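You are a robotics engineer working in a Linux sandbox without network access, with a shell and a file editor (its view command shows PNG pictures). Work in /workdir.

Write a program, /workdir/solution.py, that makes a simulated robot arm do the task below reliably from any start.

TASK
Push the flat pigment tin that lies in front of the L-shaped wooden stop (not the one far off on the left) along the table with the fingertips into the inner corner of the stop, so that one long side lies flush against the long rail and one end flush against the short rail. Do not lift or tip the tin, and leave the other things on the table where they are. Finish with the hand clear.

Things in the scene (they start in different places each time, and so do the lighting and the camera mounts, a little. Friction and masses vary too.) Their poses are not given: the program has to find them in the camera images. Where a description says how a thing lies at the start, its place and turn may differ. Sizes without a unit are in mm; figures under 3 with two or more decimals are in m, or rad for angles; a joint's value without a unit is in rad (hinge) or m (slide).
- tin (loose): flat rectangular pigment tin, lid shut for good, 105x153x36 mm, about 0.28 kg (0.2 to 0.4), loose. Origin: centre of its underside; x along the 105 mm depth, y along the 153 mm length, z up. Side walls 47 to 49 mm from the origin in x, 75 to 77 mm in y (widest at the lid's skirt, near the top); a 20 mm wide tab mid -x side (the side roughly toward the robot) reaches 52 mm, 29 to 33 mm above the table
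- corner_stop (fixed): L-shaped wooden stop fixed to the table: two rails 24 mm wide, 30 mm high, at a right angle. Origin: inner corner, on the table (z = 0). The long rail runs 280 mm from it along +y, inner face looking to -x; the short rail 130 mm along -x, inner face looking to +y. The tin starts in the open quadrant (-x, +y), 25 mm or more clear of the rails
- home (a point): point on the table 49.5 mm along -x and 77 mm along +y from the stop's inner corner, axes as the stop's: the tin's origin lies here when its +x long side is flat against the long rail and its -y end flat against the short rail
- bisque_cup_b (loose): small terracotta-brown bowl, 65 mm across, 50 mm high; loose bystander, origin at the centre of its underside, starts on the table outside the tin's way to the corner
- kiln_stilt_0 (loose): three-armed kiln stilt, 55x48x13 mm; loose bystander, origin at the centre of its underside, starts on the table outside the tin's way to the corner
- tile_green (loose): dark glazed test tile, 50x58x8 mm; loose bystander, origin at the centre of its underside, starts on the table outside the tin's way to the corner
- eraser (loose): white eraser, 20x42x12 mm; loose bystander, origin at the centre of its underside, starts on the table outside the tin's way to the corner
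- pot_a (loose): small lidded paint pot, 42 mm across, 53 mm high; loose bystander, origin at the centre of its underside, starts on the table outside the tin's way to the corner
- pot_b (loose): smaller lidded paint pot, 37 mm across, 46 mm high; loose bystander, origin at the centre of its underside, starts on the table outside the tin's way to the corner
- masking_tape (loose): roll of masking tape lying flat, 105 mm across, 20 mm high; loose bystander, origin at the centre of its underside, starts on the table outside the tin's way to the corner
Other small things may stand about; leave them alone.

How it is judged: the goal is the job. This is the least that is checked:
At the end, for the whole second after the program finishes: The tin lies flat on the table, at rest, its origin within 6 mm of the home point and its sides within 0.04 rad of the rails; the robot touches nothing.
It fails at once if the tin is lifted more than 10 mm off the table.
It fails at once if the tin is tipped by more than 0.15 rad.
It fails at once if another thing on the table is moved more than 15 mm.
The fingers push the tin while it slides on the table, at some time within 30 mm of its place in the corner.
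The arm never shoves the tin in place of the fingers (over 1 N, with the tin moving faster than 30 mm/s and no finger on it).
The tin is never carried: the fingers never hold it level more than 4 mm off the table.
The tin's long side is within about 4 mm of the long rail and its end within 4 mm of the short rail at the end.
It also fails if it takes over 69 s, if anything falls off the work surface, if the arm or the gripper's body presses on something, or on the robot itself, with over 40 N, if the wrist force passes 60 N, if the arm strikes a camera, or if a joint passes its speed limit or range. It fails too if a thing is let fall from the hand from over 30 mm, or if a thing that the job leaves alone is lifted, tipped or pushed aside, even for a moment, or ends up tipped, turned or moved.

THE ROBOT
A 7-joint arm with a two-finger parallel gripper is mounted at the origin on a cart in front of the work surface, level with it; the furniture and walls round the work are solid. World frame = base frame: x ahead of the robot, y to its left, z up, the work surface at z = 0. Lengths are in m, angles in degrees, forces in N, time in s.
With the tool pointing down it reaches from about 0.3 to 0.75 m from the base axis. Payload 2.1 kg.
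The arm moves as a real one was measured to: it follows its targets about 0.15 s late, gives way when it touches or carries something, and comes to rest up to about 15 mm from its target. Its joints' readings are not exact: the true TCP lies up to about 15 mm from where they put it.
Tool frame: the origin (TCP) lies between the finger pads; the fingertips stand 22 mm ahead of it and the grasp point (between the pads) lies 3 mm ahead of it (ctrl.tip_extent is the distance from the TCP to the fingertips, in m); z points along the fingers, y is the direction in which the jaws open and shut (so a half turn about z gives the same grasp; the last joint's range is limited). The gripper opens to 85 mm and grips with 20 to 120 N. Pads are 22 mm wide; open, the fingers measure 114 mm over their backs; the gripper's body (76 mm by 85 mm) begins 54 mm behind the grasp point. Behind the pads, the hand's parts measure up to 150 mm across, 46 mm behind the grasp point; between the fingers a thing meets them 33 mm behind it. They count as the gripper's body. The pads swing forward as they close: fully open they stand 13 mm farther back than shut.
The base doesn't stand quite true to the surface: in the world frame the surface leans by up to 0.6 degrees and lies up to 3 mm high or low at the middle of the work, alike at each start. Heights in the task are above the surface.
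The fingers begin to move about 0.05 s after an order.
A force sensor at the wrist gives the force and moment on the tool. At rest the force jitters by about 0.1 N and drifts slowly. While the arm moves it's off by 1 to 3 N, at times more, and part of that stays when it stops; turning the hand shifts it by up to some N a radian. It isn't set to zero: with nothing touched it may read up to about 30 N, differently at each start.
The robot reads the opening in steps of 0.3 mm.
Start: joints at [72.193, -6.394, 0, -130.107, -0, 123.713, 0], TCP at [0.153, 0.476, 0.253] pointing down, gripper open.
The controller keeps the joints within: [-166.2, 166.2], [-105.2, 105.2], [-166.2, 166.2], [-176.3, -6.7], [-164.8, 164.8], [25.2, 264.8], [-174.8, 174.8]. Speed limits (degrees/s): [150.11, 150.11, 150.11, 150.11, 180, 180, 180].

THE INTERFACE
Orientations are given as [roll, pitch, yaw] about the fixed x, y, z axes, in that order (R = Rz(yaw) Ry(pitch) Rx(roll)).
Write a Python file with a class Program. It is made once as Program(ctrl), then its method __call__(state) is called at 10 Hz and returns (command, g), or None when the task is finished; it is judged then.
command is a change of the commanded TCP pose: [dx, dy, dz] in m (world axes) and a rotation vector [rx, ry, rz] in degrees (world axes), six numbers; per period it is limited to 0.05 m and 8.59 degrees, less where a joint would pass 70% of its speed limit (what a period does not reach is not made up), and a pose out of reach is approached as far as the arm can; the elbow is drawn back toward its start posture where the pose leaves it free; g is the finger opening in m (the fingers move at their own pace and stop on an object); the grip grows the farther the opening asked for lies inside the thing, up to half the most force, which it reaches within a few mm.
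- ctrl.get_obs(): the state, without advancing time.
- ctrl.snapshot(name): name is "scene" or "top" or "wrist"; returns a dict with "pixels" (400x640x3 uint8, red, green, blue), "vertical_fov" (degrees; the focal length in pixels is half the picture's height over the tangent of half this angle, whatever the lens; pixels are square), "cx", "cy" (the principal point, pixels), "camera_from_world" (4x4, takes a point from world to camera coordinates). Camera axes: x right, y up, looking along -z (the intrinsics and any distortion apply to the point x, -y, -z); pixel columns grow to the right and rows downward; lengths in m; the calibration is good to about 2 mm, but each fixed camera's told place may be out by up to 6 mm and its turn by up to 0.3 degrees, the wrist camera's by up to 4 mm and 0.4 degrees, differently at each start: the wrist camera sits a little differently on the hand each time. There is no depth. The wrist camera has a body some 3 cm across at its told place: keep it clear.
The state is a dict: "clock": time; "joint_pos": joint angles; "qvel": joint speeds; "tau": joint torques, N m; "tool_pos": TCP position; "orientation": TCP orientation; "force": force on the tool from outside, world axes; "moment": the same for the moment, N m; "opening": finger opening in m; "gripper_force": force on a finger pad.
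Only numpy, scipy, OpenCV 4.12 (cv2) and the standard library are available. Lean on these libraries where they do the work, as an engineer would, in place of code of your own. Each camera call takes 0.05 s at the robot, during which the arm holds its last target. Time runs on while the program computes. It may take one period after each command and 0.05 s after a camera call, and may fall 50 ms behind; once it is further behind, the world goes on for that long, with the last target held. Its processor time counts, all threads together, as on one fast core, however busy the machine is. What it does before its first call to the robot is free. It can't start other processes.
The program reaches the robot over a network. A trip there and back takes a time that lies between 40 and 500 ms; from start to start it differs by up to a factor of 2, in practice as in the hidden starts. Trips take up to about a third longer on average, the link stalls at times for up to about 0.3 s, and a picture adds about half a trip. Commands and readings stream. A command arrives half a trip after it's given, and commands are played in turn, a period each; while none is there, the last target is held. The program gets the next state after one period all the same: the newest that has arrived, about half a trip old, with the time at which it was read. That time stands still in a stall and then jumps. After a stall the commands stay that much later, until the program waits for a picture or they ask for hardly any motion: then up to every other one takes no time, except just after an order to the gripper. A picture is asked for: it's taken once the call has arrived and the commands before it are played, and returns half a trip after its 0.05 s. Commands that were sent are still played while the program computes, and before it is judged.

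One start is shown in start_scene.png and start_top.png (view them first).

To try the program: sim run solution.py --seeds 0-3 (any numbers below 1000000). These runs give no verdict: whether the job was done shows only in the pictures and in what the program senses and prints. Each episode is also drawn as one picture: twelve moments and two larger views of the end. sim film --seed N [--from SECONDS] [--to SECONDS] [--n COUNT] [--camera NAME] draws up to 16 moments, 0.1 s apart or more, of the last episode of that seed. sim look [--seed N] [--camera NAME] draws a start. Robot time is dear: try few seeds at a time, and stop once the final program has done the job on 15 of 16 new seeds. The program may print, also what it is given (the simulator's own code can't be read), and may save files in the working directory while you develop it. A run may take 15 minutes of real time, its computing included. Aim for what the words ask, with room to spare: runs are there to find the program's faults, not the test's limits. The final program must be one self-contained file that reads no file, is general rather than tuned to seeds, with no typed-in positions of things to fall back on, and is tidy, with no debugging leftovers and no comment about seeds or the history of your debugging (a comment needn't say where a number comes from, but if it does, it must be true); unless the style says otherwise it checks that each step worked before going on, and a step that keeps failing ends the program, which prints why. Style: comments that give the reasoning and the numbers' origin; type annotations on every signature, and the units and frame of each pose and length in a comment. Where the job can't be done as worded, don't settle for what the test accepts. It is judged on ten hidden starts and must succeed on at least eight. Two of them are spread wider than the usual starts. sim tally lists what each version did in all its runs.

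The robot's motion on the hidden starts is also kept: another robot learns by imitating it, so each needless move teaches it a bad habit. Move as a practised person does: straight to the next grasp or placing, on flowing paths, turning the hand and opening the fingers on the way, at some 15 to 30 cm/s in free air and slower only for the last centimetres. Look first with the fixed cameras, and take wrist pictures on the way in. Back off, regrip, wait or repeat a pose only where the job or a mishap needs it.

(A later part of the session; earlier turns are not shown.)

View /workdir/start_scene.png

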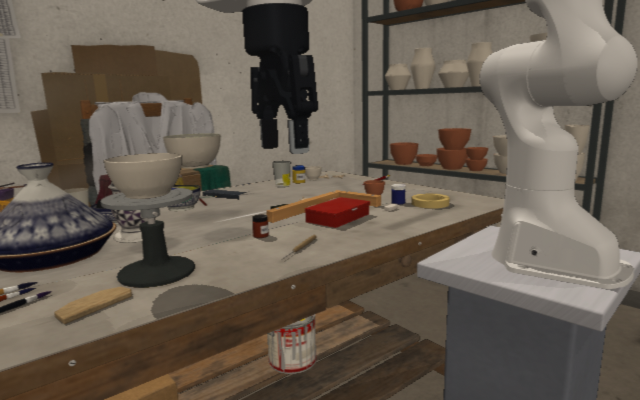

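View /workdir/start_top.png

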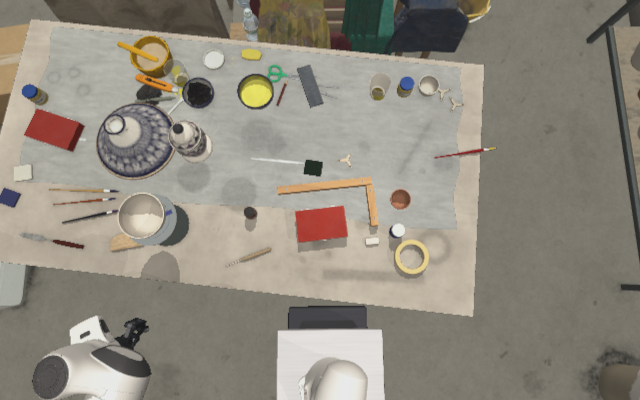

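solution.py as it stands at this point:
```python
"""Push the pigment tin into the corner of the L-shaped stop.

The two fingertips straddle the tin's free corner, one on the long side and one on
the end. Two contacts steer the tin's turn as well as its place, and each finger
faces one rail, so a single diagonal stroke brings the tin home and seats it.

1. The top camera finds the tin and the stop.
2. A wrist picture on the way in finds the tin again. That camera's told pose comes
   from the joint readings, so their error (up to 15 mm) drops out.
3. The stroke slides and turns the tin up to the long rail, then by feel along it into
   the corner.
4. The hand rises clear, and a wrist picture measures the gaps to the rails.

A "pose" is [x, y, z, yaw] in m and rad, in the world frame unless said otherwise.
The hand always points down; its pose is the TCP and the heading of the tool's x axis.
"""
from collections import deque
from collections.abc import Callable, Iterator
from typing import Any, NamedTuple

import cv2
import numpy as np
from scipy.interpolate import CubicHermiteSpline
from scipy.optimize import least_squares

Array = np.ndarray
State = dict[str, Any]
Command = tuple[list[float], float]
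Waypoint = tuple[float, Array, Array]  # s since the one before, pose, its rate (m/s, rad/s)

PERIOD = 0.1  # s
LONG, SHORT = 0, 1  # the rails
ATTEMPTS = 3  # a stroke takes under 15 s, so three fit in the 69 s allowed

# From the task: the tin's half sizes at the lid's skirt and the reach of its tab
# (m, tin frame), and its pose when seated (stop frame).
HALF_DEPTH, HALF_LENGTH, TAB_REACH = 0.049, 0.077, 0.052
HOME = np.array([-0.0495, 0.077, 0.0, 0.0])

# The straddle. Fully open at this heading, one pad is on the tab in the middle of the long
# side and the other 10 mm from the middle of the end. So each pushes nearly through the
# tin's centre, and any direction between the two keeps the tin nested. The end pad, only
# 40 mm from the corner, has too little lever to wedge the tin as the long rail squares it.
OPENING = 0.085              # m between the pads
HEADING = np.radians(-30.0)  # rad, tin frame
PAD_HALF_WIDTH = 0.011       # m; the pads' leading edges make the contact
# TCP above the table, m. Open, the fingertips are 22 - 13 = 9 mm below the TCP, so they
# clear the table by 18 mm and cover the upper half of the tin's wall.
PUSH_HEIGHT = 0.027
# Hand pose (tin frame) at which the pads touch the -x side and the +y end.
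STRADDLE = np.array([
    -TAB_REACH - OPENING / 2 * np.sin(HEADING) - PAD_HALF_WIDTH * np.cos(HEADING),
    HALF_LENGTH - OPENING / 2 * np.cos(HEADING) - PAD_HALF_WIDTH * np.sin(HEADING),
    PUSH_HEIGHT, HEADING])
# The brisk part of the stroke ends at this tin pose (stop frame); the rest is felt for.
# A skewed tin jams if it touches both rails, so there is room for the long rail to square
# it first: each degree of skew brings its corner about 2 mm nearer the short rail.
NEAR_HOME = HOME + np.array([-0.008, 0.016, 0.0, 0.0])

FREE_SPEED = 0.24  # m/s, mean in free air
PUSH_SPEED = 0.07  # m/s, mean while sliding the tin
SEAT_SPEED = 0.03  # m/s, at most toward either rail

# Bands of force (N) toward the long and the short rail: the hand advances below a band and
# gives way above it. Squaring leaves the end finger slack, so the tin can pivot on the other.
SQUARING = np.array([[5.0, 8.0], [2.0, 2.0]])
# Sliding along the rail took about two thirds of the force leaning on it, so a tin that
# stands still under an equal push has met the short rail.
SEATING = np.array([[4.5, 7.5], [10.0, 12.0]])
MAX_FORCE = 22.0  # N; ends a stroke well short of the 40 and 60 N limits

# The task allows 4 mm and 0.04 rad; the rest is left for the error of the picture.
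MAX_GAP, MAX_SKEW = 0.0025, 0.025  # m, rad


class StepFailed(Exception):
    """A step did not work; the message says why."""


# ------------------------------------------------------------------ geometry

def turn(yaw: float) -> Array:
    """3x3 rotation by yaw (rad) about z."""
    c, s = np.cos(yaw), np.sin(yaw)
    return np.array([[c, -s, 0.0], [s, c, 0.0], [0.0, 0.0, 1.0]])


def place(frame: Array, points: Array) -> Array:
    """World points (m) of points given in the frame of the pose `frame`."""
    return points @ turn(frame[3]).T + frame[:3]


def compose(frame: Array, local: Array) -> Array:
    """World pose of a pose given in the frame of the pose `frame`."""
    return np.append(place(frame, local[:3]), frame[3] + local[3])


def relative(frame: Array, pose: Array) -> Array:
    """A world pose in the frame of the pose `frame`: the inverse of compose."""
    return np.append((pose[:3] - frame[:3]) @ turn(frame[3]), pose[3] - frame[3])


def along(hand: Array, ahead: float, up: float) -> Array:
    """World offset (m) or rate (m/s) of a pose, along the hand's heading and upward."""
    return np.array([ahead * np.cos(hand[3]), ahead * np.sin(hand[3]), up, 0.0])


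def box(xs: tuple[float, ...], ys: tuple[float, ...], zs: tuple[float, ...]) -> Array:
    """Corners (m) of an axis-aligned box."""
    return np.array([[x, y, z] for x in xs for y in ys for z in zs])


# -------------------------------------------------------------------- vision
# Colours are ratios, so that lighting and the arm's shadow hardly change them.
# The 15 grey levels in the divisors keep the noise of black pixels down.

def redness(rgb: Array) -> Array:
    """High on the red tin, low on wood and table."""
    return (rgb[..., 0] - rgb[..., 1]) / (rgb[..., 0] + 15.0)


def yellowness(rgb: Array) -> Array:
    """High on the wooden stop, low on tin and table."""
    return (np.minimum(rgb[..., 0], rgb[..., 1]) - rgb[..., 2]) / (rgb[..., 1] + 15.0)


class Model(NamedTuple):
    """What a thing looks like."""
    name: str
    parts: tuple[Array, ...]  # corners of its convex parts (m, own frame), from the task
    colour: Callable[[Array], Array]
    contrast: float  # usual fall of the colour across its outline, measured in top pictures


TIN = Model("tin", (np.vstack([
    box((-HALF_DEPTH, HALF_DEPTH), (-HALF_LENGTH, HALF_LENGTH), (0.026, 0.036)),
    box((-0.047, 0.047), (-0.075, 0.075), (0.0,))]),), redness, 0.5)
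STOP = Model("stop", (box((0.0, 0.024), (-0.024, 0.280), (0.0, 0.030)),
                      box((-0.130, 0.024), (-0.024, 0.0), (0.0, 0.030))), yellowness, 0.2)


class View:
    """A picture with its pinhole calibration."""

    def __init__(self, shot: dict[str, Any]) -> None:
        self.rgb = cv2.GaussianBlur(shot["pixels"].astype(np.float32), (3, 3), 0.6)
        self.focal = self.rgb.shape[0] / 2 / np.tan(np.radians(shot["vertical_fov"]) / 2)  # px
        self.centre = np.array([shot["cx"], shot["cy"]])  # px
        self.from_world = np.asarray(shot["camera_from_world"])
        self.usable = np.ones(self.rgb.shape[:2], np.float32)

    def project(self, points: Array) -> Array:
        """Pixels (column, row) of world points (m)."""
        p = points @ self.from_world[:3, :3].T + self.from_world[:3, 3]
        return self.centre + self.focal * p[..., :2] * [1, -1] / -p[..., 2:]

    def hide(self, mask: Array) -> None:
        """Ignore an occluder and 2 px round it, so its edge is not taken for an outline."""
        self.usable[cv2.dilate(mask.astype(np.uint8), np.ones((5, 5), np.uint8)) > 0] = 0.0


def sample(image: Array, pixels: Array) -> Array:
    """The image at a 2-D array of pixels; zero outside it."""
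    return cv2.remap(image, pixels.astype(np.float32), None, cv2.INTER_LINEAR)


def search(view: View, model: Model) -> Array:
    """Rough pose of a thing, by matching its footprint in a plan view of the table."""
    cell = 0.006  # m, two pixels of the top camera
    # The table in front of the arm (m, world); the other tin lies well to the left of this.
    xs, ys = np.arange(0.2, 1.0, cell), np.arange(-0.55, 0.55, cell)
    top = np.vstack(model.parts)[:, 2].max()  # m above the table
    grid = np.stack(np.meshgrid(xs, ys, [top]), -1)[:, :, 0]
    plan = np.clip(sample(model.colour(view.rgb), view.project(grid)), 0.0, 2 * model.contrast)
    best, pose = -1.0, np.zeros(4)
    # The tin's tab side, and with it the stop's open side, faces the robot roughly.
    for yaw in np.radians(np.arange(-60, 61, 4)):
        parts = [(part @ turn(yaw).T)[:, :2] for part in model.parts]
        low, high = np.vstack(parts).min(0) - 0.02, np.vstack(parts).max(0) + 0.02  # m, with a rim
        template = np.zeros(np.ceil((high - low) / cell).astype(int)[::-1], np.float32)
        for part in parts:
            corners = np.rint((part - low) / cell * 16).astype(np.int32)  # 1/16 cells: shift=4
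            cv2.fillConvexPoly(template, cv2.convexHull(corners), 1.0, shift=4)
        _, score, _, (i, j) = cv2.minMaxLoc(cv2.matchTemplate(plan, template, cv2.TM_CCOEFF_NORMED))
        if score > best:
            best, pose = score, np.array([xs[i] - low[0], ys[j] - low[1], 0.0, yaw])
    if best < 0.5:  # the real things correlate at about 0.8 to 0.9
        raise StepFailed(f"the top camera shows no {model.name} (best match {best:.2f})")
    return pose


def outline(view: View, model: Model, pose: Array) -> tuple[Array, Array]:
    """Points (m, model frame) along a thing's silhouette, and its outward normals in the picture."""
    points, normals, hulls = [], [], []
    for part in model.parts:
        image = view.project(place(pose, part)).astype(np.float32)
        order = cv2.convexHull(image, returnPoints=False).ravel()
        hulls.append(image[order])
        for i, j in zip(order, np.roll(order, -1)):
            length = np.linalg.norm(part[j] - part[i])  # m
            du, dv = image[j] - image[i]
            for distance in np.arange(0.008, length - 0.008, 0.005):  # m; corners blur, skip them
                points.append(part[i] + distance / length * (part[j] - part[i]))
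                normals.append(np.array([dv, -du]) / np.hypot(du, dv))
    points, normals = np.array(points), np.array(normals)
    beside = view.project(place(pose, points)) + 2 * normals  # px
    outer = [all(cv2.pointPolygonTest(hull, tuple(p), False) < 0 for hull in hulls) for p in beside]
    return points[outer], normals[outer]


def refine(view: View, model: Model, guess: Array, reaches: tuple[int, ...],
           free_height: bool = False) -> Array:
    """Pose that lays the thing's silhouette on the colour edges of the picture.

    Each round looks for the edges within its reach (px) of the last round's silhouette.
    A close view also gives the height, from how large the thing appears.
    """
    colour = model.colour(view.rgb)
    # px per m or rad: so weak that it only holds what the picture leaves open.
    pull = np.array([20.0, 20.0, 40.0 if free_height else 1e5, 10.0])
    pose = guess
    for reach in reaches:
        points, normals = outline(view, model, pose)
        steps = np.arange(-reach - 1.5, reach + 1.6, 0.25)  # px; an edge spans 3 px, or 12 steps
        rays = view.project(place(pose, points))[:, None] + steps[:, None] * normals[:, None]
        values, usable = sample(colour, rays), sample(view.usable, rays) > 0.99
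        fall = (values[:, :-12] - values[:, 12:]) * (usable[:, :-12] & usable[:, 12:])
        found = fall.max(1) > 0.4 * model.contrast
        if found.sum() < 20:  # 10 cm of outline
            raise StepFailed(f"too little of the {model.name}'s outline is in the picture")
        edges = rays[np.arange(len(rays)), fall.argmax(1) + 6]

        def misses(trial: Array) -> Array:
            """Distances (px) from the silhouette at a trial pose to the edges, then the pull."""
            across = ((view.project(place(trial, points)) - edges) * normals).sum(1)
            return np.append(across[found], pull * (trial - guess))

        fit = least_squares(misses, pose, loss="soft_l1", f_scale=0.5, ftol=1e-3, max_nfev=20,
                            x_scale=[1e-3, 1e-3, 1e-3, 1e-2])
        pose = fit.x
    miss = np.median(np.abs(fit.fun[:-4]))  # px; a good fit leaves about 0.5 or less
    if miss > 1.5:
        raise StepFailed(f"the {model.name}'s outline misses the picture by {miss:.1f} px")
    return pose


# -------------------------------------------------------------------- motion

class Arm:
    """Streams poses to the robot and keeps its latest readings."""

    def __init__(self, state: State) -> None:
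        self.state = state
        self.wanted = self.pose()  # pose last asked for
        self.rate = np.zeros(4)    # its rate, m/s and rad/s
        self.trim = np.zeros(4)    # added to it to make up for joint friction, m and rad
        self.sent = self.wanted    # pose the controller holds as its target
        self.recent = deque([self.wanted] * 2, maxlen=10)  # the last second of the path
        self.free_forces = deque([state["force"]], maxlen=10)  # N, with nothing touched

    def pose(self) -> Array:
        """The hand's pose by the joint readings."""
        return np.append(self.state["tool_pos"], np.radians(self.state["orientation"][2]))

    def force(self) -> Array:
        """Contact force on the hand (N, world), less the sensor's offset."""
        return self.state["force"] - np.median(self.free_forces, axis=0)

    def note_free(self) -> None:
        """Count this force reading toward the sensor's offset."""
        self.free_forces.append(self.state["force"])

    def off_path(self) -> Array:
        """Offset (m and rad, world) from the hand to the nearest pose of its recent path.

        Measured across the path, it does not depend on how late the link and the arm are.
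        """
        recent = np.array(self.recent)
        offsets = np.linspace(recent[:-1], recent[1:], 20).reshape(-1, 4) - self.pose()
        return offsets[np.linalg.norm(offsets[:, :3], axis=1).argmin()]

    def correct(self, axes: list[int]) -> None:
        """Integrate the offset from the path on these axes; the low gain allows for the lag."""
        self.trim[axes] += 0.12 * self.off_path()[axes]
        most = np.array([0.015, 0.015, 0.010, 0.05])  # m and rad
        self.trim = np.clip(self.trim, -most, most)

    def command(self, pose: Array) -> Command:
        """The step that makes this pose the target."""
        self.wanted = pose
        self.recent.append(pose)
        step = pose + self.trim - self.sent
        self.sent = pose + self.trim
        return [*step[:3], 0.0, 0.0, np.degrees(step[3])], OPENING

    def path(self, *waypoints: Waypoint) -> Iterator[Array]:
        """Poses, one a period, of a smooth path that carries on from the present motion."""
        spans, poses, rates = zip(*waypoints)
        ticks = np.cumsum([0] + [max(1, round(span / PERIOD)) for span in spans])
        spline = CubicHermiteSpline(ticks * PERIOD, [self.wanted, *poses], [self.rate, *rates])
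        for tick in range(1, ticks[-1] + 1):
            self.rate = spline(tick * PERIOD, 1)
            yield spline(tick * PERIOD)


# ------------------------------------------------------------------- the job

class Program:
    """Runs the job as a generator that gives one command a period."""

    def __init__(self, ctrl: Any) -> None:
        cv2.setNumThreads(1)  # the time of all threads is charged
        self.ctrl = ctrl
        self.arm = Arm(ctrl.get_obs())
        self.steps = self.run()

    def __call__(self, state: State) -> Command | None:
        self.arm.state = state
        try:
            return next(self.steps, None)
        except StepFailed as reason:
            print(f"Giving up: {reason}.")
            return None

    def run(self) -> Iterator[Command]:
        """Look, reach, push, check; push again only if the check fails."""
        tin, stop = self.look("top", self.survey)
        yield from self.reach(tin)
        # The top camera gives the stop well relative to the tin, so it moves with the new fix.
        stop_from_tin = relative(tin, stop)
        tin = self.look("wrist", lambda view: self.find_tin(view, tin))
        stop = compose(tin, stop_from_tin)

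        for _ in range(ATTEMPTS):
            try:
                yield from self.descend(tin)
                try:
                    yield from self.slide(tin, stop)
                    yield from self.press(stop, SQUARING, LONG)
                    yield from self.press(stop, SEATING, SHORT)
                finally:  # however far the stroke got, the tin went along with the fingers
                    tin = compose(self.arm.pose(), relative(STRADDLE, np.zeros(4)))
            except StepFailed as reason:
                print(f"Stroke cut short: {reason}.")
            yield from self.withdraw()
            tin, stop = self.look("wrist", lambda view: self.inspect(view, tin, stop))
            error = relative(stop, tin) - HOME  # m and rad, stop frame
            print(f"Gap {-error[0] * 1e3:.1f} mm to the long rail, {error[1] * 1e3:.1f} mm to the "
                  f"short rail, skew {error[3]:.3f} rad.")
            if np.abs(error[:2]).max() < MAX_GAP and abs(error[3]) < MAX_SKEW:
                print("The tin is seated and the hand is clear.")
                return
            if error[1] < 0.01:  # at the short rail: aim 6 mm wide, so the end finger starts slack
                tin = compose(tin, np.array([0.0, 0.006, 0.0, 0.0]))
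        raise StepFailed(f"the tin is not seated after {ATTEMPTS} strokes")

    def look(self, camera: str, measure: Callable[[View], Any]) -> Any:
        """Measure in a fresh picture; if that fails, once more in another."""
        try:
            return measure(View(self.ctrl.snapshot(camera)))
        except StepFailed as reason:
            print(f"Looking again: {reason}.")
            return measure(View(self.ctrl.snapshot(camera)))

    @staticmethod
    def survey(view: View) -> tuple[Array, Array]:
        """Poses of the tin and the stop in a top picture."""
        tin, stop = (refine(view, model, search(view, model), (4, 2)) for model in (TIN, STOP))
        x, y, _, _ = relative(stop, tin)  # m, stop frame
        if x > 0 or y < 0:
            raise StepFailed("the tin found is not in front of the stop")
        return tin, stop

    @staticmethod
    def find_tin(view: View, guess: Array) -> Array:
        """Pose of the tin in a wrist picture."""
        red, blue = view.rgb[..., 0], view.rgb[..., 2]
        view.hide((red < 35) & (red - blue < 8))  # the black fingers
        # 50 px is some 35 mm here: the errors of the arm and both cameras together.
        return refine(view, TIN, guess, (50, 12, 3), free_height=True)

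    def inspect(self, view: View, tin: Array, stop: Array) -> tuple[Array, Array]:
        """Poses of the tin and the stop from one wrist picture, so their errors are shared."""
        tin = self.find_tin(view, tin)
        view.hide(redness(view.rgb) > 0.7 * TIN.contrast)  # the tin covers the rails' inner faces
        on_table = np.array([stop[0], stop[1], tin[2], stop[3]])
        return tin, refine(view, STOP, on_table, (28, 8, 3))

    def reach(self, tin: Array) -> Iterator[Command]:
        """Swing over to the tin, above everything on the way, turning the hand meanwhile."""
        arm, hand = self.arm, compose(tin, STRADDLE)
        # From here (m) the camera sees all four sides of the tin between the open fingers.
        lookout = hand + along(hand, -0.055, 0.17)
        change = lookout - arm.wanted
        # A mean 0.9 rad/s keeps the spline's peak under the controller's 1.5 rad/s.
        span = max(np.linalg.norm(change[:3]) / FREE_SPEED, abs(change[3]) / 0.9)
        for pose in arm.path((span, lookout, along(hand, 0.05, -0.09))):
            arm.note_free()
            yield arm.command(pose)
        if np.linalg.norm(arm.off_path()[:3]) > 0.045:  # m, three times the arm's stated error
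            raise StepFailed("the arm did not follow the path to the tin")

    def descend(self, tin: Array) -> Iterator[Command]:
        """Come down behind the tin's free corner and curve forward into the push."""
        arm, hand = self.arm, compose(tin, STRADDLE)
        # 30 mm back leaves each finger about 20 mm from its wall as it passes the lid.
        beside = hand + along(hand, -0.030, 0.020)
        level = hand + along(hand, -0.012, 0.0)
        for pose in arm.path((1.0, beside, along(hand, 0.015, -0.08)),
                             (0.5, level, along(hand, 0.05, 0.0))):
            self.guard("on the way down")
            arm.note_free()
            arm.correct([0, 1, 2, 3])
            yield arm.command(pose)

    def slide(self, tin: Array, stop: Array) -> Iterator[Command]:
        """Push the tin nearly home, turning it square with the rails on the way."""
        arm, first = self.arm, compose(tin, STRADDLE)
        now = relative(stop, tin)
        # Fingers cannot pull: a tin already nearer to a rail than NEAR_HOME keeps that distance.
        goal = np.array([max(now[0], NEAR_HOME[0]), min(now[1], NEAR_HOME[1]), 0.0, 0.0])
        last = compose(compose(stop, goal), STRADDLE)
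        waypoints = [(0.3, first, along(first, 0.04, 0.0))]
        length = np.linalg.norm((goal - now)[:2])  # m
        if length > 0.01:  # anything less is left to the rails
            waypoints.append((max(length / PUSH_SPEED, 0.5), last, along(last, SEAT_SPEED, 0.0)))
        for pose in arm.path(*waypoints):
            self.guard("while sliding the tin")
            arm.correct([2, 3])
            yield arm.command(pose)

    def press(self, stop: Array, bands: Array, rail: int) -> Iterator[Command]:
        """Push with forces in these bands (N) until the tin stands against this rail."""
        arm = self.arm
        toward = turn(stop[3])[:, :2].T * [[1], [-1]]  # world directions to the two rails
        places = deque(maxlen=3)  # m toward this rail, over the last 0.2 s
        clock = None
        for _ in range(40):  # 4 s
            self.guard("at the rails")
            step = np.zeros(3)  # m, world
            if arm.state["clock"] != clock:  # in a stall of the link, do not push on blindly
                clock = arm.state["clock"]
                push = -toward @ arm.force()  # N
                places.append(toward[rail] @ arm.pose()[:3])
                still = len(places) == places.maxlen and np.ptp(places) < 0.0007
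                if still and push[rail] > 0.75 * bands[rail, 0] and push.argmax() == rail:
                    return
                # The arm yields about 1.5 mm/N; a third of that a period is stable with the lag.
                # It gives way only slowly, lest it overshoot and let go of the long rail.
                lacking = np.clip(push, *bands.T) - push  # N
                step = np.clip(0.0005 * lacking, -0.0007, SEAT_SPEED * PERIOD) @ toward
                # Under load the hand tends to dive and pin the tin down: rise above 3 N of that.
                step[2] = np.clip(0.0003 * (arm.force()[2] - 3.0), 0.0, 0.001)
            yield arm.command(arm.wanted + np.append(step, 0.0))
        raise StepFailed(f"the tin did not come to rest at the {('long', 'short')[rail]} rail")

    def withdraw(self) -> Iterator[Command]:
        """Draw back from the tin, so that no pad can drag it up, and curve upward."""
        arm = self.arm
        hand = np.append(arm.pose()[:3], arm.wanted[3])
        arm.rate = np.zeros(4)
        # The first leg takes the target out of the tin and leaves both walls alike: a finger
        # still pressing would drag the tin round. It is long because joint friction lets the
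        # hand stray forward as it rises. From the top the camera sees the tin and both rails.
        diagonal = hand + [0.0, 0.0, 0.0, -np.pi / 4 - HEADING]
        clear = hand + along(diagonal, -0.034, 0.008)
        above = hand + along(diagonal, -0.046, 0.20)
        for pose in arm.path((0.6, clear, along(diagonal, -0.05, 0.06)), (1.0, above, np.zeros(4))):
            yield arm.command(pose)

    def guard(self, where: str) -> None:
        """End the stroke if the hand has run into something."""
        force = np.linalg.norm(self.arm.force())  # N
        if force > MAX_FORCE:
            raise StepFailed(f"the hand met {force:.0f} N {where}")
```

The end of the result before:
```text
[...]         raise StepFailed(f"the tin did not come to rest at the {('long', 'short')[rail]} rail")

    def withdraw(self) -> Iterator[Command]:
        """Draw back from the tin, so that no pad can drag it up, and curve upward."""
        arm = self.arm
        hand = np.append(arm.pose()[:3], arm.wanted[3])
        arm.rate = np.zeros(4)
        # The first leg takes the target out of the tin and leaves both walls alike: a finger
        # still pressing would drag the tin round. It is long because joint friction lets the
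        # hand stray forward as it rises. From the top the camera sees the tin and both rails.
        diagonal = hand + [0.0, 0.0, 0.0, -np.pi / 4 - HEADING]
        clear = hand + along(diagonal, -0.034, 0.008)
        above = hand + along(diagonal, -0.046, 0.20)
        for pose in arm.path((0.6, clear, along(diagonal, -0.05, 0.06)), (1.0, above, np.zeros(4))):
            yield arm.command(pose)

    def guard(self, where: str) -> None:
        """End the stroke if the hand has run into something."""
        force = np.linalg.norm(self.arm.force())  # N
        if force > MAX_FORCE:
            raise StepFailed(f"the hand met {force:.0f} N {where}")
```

```bash
cd /workdir; sed -i 's/^ATTEMPTS = 3 .*/ATTEMPTS = 4  # a stroke takes under 15 s, so four fit in the 69 s allowed/; s/above = hand + along(diagonal, -0.046, 0.20)/above = hand + along(hand, -0.046, 0.20)/; s/clear = hand + along(diagonal, -0.034, 0.008)/&  # m/; s/along(hand, -0.046, 0.20)/&  # m/' solution.py
sim run solution.py --seeds 100-115 > o.txt; grep -v 'drawn\|printed' o.txt | sed 's/(forces.*limit)//'
python3 - <<'E'
import cv2,re,numpy as np
F=re.findall(r'/workdir/pics/\S+',open('o.txt').read())
I=[cv2.imread(f) for f in F]
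I=[np.hstack([i[850:1125,0:560],i[775:1050,810:1050]]) for i in I]
cv2.imwrite('m.png',np.vstack([np.hstack(I[i:i+2]) for i in range(0,8,2)]))
cv2.imwrite('m2.png',np.vstack([np.hstack(I[i:i+2]) for i in range(8,16,2)]))
E
```

View /workdir/m.png

View /workdir/m2.png

```text
seed 100: ran (10.31 s)
  peaks : {'wrist_N': 12.53, 'joint_speed': 0.22}
    Gap -1.8 mm to the long rail, 0.1 mm to the short rail, skew 0.002 rad.
    The tin is seated and the hand is clear.
seed 101: ran (10.85 s)
  peaks : {'wrist_N': 13.71, 'joint_speed': 0.27}
    Gap -1.4 mm to the long rail, 0.8 mm to the short rail, skew -0.001 rad.
    The tin is seated and the hand is clear.
seed 102: ran (10.32 s)
  peaks : {'wrist_N': 13.32, 'joint_speed': 0.28}
    Gap -1.3 mm to the long rail, 0.5 mm to the short rail, skew 0.004 rad.
    The tin is seated and the hand is clear.
seed 103: ran (9.6 s)
  peaks : {'wrist_N': 11.52, 'joint_speed': 0.27}
    Gap -1.2 mm to the long rail, 0.8 mm to the short rail, skew -0.003 rad.
    The tin is seated and the hand is clear.
seed 104: ran (10.92 s)
  peaks : {'wrist_N': 13.64, 'joint_speed': 0.25}
    Gap -1.3 mm to the long rail, 1.0 mm to the short rail, skew -0.001 rad.
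    The tin is seated and the hand is clear.
seed 105: ran (10.1 s)
  peaks : {'wrist_N': 11.49, 'joint_speed': 0.26}
    Gap -1.5 mm to the long rail, 0.7 mm to the short rail, skew -0.001 rad.
    The tin is seated and the hand is clear.
seed 106: ran (10.08 s)
  peaks : {'wrist_N': 10.9, 'joint_speed': 0.22}
    Gap -1.4 mm to the long rail, 1.0 mm to the short rail, skew -0.003 rad.
    The tin is seated and the hand is clear.
seed 107: ran (10.05 s)
  peaks : {'wrist_N': 10.59, 'joint_speed': 0.3}
    Gap -1.4 mm to the long rail, 1.1 mm to the short rail, skew -0.004 rad.
    The tin is seated and the hand is clear.
seed 108: ran (10.51 s)
  peaks : {'wrist_N': 11.83, 'joint_speed': 0.24}
    Gap -1.4 mm to the long rail, 1.1 mm to the short rail, skew -0.002 rad.
    The tin is seated and the hand is clear.
seed 109: ran (10.17 s)
  peaks : {'wrist_N': 11.09, 'joint_speed': 0.25}
    Gap -1.2 mm to the long rail, 0.5 mm to the short rail, skew -0.003 rad.
    The tin is seated and the hand is clear.
seed 110: ran (10.63 s)
  peaks : {'wrist_N': 12.21, 'joint_speed': 0.23}
    Gap -1.5 mm to the long rail, 1.1 mm to the short rail, skew 0.000 rad.
    The tin is seated and the hand is clear.
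seed 111: ran (9.9 s)
  peaks : {'wrist_N': 12.27, 'joint_speed': 0.24}
    Gap -1.5 mm to the long rail, 0.9 mm to the short rail, skew -0.002 rad.
    The tin is seated and the hand is clear.
seed 112: ran (10.96 s)
  peaks : {'wrist_N': 12.68, 'joint_speed': 0.25}
    Gap -1.6 mm to the long rail, -0.3 mm to the short rail, skew 0.007 rad.
    The tin is seated and the hand is clear.
seed 113: ran (10.67 s)
  peaks : {'wrist_N': 11.54, 'joint_speed': 0.26}
    Gap -1.3 mm to the long rail, 0.6 mm to the short rail, skew -0.002 rad.
    The tin is seated and the hand is clear.
seed 114: ran (10.06 s)
  peaks : {'wrist_N': 11.96, 'joint_speed': 0.23}
    Gap -1.4 mm to the long rail, 0.9 mm to the short rail, skew -0.002 rad.
    The tin is seated and the hand is clear.
seed 115: ran (9.98 s)
  peaks : {'wrist_N': 10.22, 'joint_speed': 0.25}
    Gap -1.5 mm to the long rail, 0.9 mm to the short rail, skew 0.000 rad.
    The tin is seated and the hand is clear.
16 run
```

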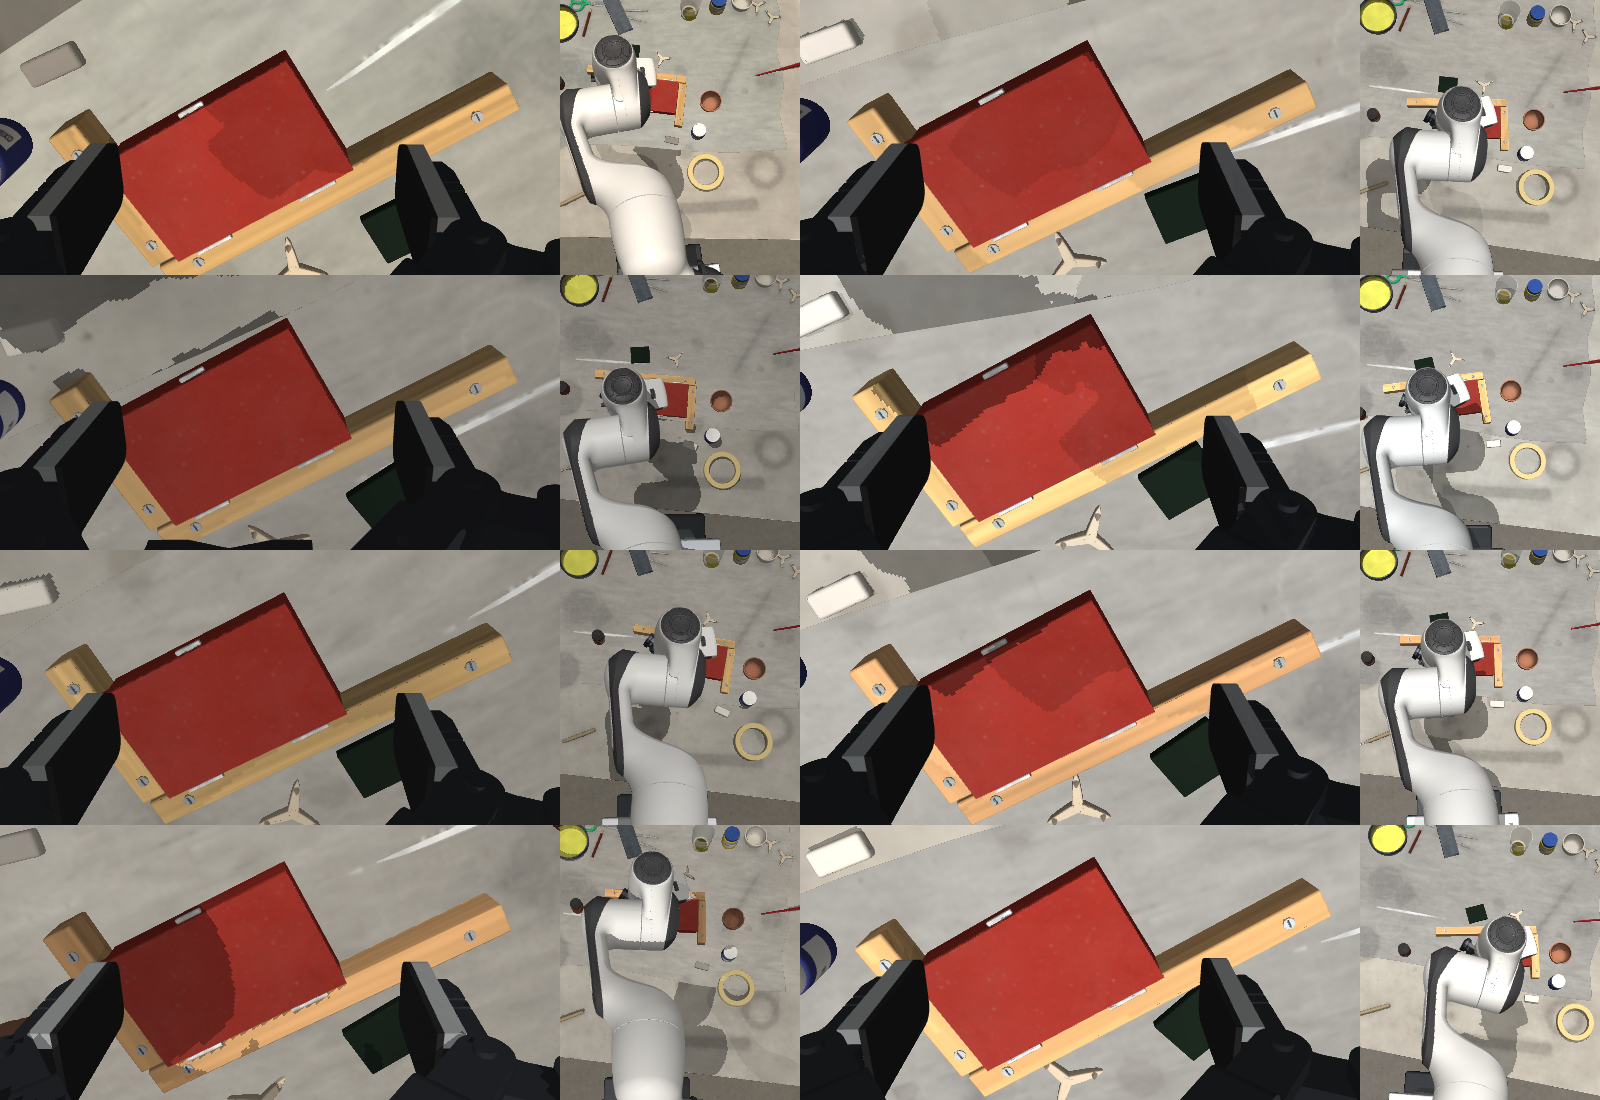

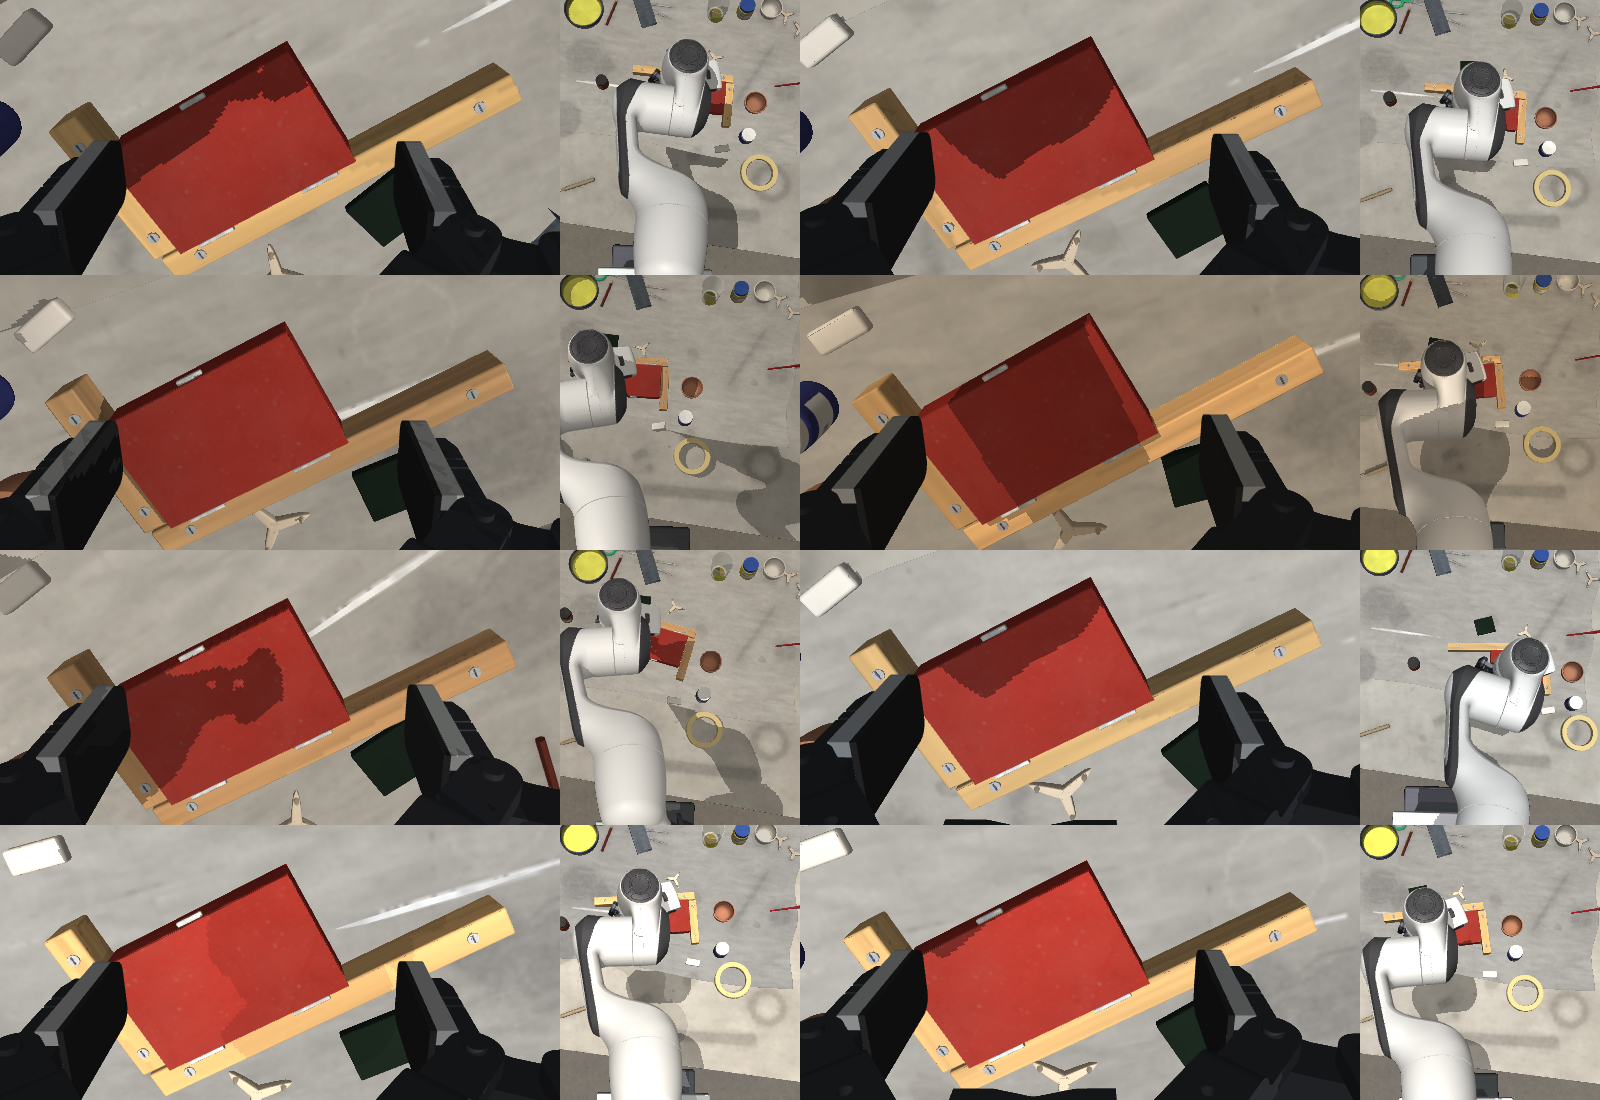

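```bash
cd /workdir; for s in $(seq 100 115); do sim film --seed $s --n 2 --camera top | grep -o '/workdir.*png'; done > f.txt
python3 - <<'E'
import cv2,numpy as np,pickle,glob
o=[]
for f in open('f.txt').read().split():
    i=cv2.imread(f);nz=np.where(i.max((0,2))>0)[0].max()+1;i=i[:,:nz];w=nz//2
    a,b=[cv2.cvtColor(x,cv2.COLOR_BGR2GRAY) for x in (i[:,:w],i[:,w:2*w])]
    h=a.shape[0];o.append(cv2.resize(np.dstack([a,a,b])[int(.15*h):int(.75*h),int(.2*w):int(.8*w)],(440,330)))
print(i.shape)
cv2.imwrite('m.png',np.vstack([np.hstack(o[k:k+4]) for k in range(0,16,4)]))
from solution import *
for g in ([.5]*3,[1.3]*3,[1.15,1,.75],[.85,1,1.2]):
    e=[]
    for f in glob.glob('data/g_*'):
        s=pickle.load(open(f,'rb'))['top'];r=np.array(Program.survey(View(s)))
        try: e.append(round(abs(np.array(Program.survey(View({**s,'pixels':np.clip(s['pixels']*np.array(g),0,255)})))-r)[:,:2].max()*1e3,1))
        except StepFailed as x: e.append(str(x))
    print(g,*e)
E
sim tally | tail -8
```

View /workdir/m.png

```text
(450, 1200, 3)
[0.5, 0.5, 0.5] 0.0 0.1 0.3 0.1 0.1 0.4 0.1 0.2
[1.3, 1.3, 1.3] 0.2 0.1 0.1 0.0 0.1 0.0 0.3 0.1
[1.15, 1, 0.75] 0.1 0.3 0.2 0.2 0.2 0.3 0.1 0.5
[0.85, 1, 1.2] too little of the tin's outline is in the picture too little of the tin's outline is in the picture too little of the tin's outline is in the picture too little of the tin's outline is in the picture too little of the tin's outline is in the picture too little of the tin's outline is in the picture too little of the tin's outline is in the picture too little of the tin's outline is in the picture
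version 9, d1.py: 1 runs, on seeds 3; peak wrist force 13 N, highest fall 0 mm, largest shift of a thing to be left alone 0 mm
version 10, d2.py: 1 runs, on seeds 2; peak wrist force 17 N, highest fall 0 mm, largest shift of a thing to be left alone 0 mm
version 11, d1.py: 1 runs, on seeds 3; peak wrist force 11 N, highest fall 0 mm, largest shift of a thing to be left alone 0 mm
version 12, d2.py: 1 runs, on seeds 2; peak wrist force 19 N, highest fall 0 mm, largest shift of a thing to be left alone 0 mm
version 13, dev.py: 2 runs, on seeds 6-7; peak wrist force 13 N, highest fall 0 mm, largest shift of a thing to be left alone 0 mm
version 14, d1.py: 2 runs, on seeds 0,3; peak wrist force 15 N, highest fall 0 mm, largest shift of a thing to be left alone 0 mm
version 15, d2.py: 1 runs, on seeds 2; peak wrist force 16 N, highest fall 0 mm, largest shift of a thing to be left alone 0 mm
version 16, solution.py as it stands: 16 runs, on seeds 100-115; peak wrist force 14 N, highest fall 0 mm, largest shift of a thing to be left alone 0 mm
```

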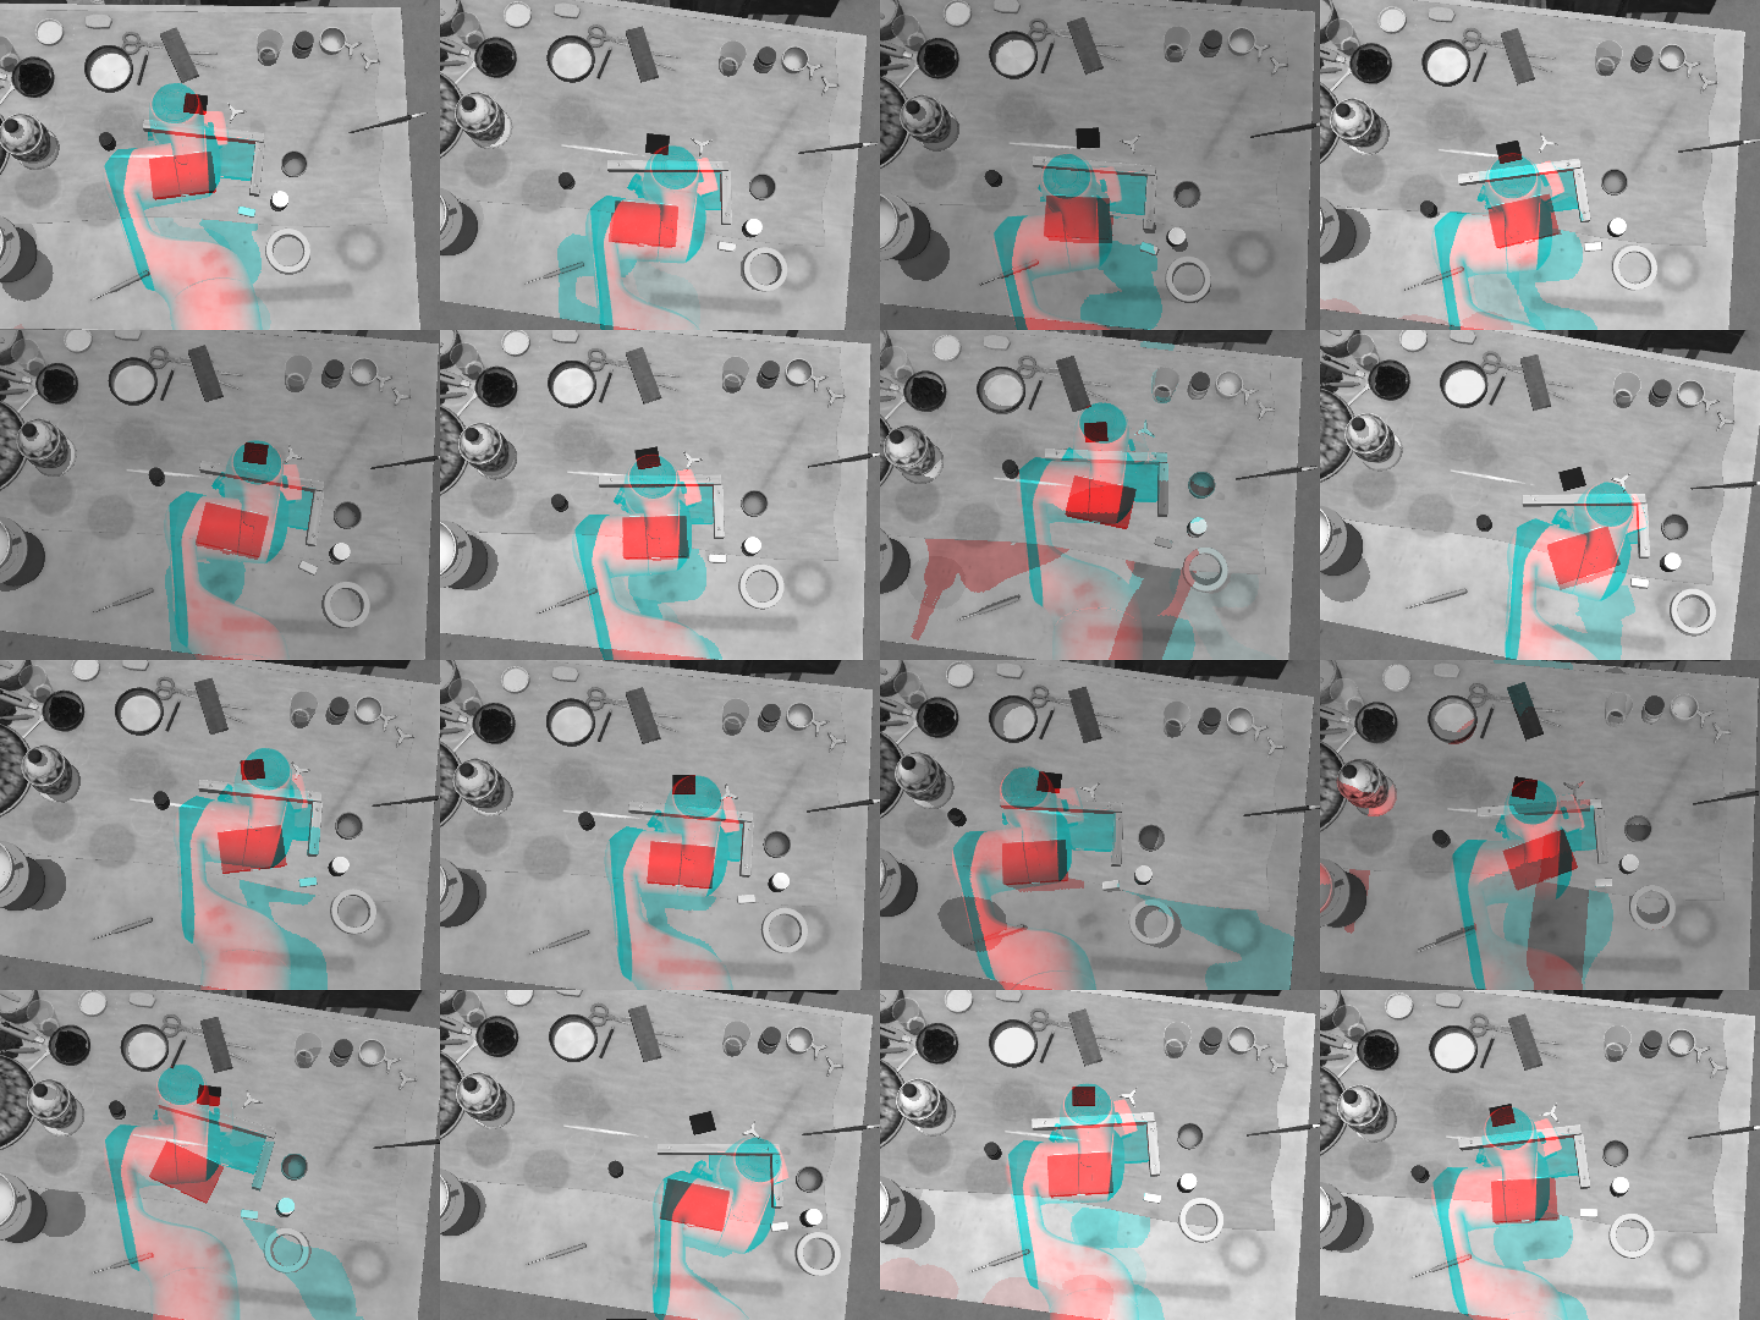

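```bash
cd /workdir; sed -i 's/    plan = np.clip(sample(model.colour(view.rgb), view.project(grid)), 0.0, 2 \* model.contrast)/    most = 2 * model.contrast  # so that vivid paint does not outweigh the thing\n    plan = np.clip(sample(model.colour(view.rgb), view.project(grid)), -most, most)/' solution.py
python3 - <<'E' && { sim run solution.py --seeds 200-215 > o.txt; grep -v 'drawn\|printed' o.txt | sed 's/(forces.*limit)//'; sim tally | tail -1; }
import glob,pickle
from solution import *
for g in ([.5]*3,[1.3]*3,[1.15,1,.75],[.85,1,1.2],[.95,1,1.05],[.9,1.1,.9]):
    e=[]
    for f in glob.glob('data/g_*'):
        s=pickle.load(open(f,'rb'))['top'];r=np.array(Program.survey(View(s)))
        e.append(round(abs(np.array(Program.survey(View({**s,'pixels':np.clip(s['pixels']*np.array(g),0,255)})))-r)[:,:2].max()*1e3,1))
    for f in glob.glob('data/r_*'):
        l,S,r=pickle.load(open(f,'rb'));s=S[1]
        e.append(round(abs(Program.find_tin(View({**s,'pixels':np.clip(s['pixels']*np.array(g),0,255)}),r[0][0])-r[1])[:3].max()*1e3,1))
    print(g,*e);assert max(e)<2
E
python3 - <<'E'
import cv2,re,numpy as np
I=[cv2.resize(cv2.imread(f)[850:1125,0:560],None,fx=.8,fy=.8) for f in re.findall(r'/workdir/pics/\S+',open('o.txt').read())]
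cv2.imwrite('m.png',np.vstack([np.hstack(I[i:i+4]) for i in range(0,16,4)]))
E
```

View /workdir/m.png

```text
[0.5, 0.5, 0.5] 0.0 0.1 0.3 0.1 0.1 0.4 0.1 0.2 0.1 0.2 0.1 0.1 0.1 0.0
[1.3, 1.3, 1.3] 0.2 0.1 0.1 0.0 0.1 0.0 0.3 0.1 0.1 0.0 0.2 0.0 0.0 0.0
[1.15, 1, 0.75] 0.1 0.3 0.2 0.2 0.2 0.3 0.1 0.5 0.1 0.1 0.1 0.0 0.1 0.0
[0.85, 1, 1.2] 0.3 0.1 0.1 0.0 0.2 0.4 0.1 0.1 0.1 0.1 0.1 0.0 0.0 0.1
[0.95, 1, 1.05] 0.5 0.2 0.1 0.1 0.3 0.6 0.2 0.2 0.0 0.0 0.1 0.0 0.0 0.0
[0.9, 1.1, 0.9] 0.3 0.2 0.1 0.0 0.1 0.2 0.2 0.2 0.1 0.1 0.1 0.0 0.0 0.1
seed 200: ran (10.68 s)
  peaks : {'wrist_N': 12.88, 'joint_speed': 0.25}
    Gap -1.6 mm to the long rail, 0.2 mm to the short rail, skew 0.005 rad.
    The tin is seated and the hand is clear.
seed 201: ran (10.02 s)
  peaks : {'wrist_N': 12.96, 'joint_speed': 0.24}
    Gap -1.1 mm to the long rail, 0.4 mm to the short rail, skew 0.003 rad.
    The tin is seated and the hand is clear.
seed 202: ran (9.77 s)
  peaks : {'wrist_N': 11.08, 'joint_speed': 0.29}
    Gap -1.3 mm to the long rail, 0.8 mm to the short rail, skew 0.002 rad.
    The tin is seated and the hand is clear.
seed 203: ran (11.01 s)
  peaks : {'wrist_N': 13.07, 'joint_speed': 0.26}
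    Gap -1.9 mm to the long rail, 0.0 mm to the short rail, skew 0.005 rad.
    The tin is seated and the hand is clear.
seed 204: ran (10.6 s)
  peaks : {'wrist_N': 13.3, 'joint_speed': 0.25}
    Gap -1.3 mm to the long rail, 1.2 mm to the short rail, skew 0.000 rad.
    The tin is seated and the hand is clear.
seed 205: ran (10.32 s)
  peaks : {'wrist_N': 11.96, 'joint_speed': 0.25}
    Gap -1.3 mm to the long rail, 0.6 mm to the short rail, skew 0.001 rad.
    The tin is seated and the hand is clear.
seed 206: ran (9.67 s)
  peaks : {'wrist_N': 13.21, 'joint_speed': 0.27}
    Gap -1.7 mm to the long rail, 0.5 mm to the short rail, skew 0.003 rad.
    The tin is seated and the hand is clear.
seed 207: ran (9.86 s)
  peaks : {'wrist_N': 11.61, 'joint_speed': 0.24}
    Gap -1.4 mm to the long rail, 0.7 mm to the short rail, skew 0.004 rad.
    The tin is seated and the hand is clear.
seed 208: ran (10.24 s)
  peaks : {'wrist_N': 10.9, 'joint_speed': 0.25}
    Gap -1.4 mm to the long rail, 0.8 mm to the short rail, skew -0.002 rad.
    The tin is seated and the hand is clear.
seed 209: ran (10.83 s)
  peaks : {'wrist_N': 13.99, 'joint_speed': 0.28}
    Gap -1.3 mm to the long rail, 0.5 mm to the short rail, skew 0.006 rad.
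    The tin is seated and the hand is clear.
seed 210: ran (10.79 s)
  peaks : {'wrist_N': 13.16, 'joint_speed': 0.27}
    Gap -1.8 mm to the long rail, 0.3 mm to the short rail, skew 0.004 rad.
    The tin is seated and the hand is clear.
seed 211: ran (10.37 s)
  peaks : {'wrist_N': 11.66, 'joint_speed': 0.24}
    Gap -1.6 mm to the long rail, 0.6 mm to the short rail, skew 0.002 rad.
    The tin is seated and the hand is clear.
seed 212: ran (10.12 s)
  peaks : {'wrist_N': 12.02, 'joint_speed': 0.31}
    Gap -2.0 mm to the long rail, 0.6 mm to the short rail, skew 0.001 rad.
    The tin is seated and the hand is clear.
seed 213: ran (10.77 s)
  peaks : {'wrist_N': 12.17, 'joint_speed': 0.27}
    Gap -1.4 mm to the long rail, 0.9 mm to the short rail, skew 0.002 rad.
    The tin is seated and the hand is clear.
seed 214: ran (10.36 s)
  peaks : {'wrist_N': 12.38, 'joint_speed': 0.26}
    Gap -1.1 mm to the long rail, 0.5 mm to the short rail, skew 0.001 rad.
    The tin is seated and the hand is clear.
seed 215: ran (9.86 s)
  peaks : {'wrist_N': 10.94, 'joint_speed': 0.24}
    Gap -1.3 mm to the long rail, 1.2 mm to the short rail, skew -0.003 rad.
    The tin is seated and the hand is clear.
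16 run
version 17, solution.py as it stands: 16 runs, on seeds 200-215; peak wrist force 14 N, highest fall 0 mm, largest shift of a thing to be left alone 0 mm
```

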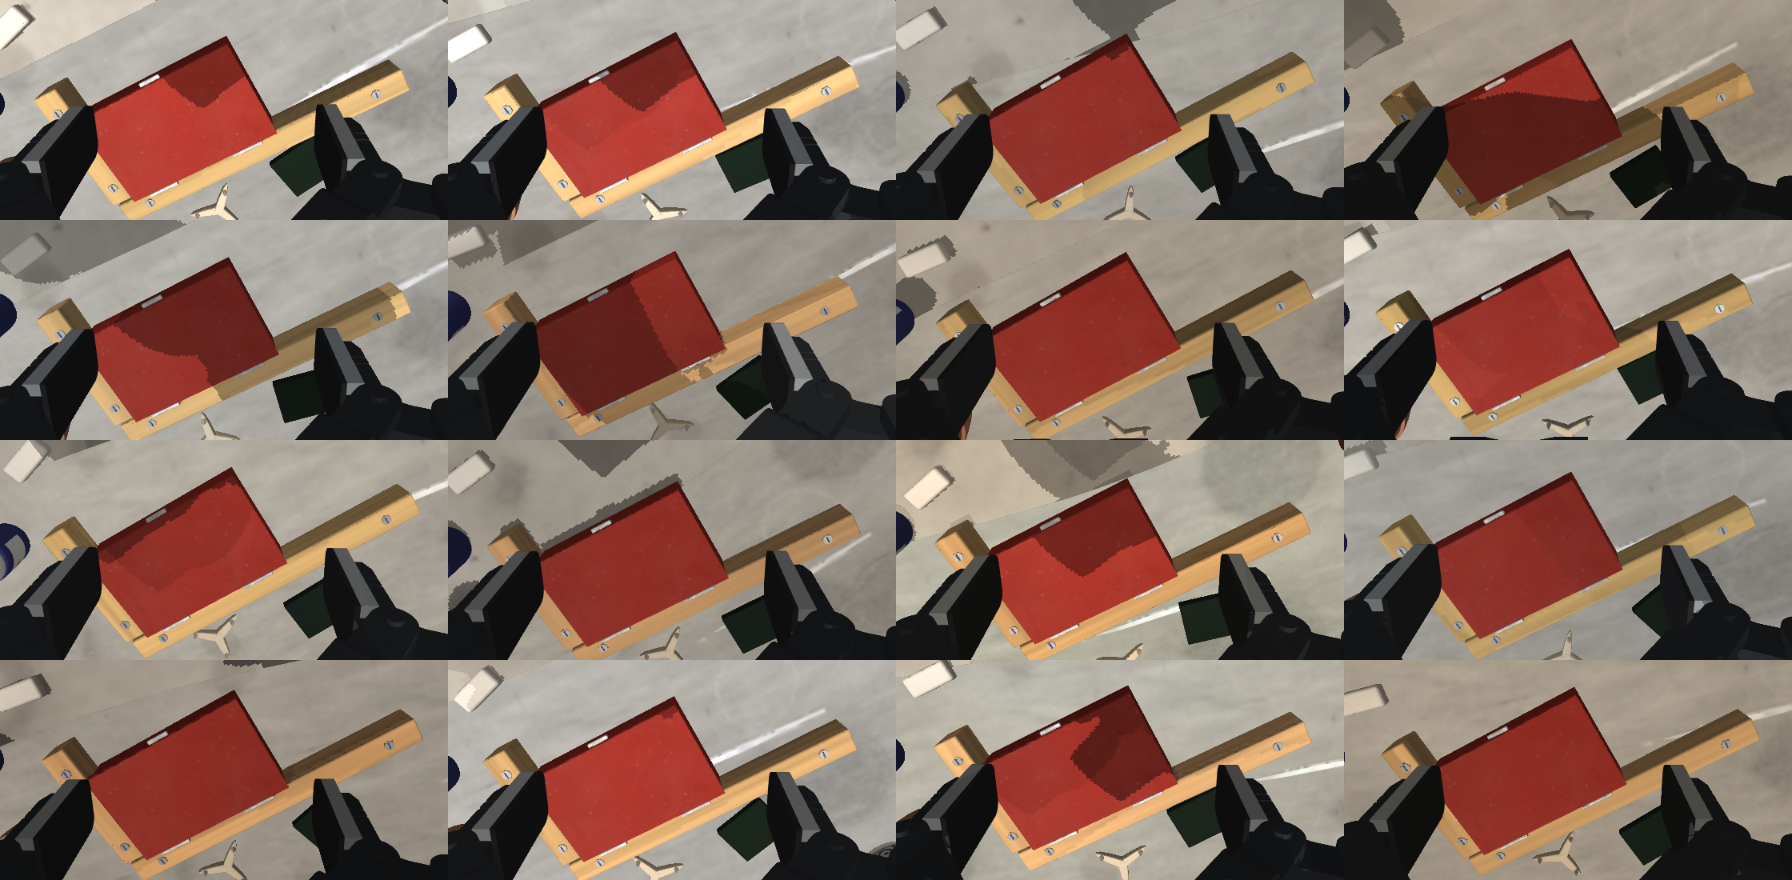

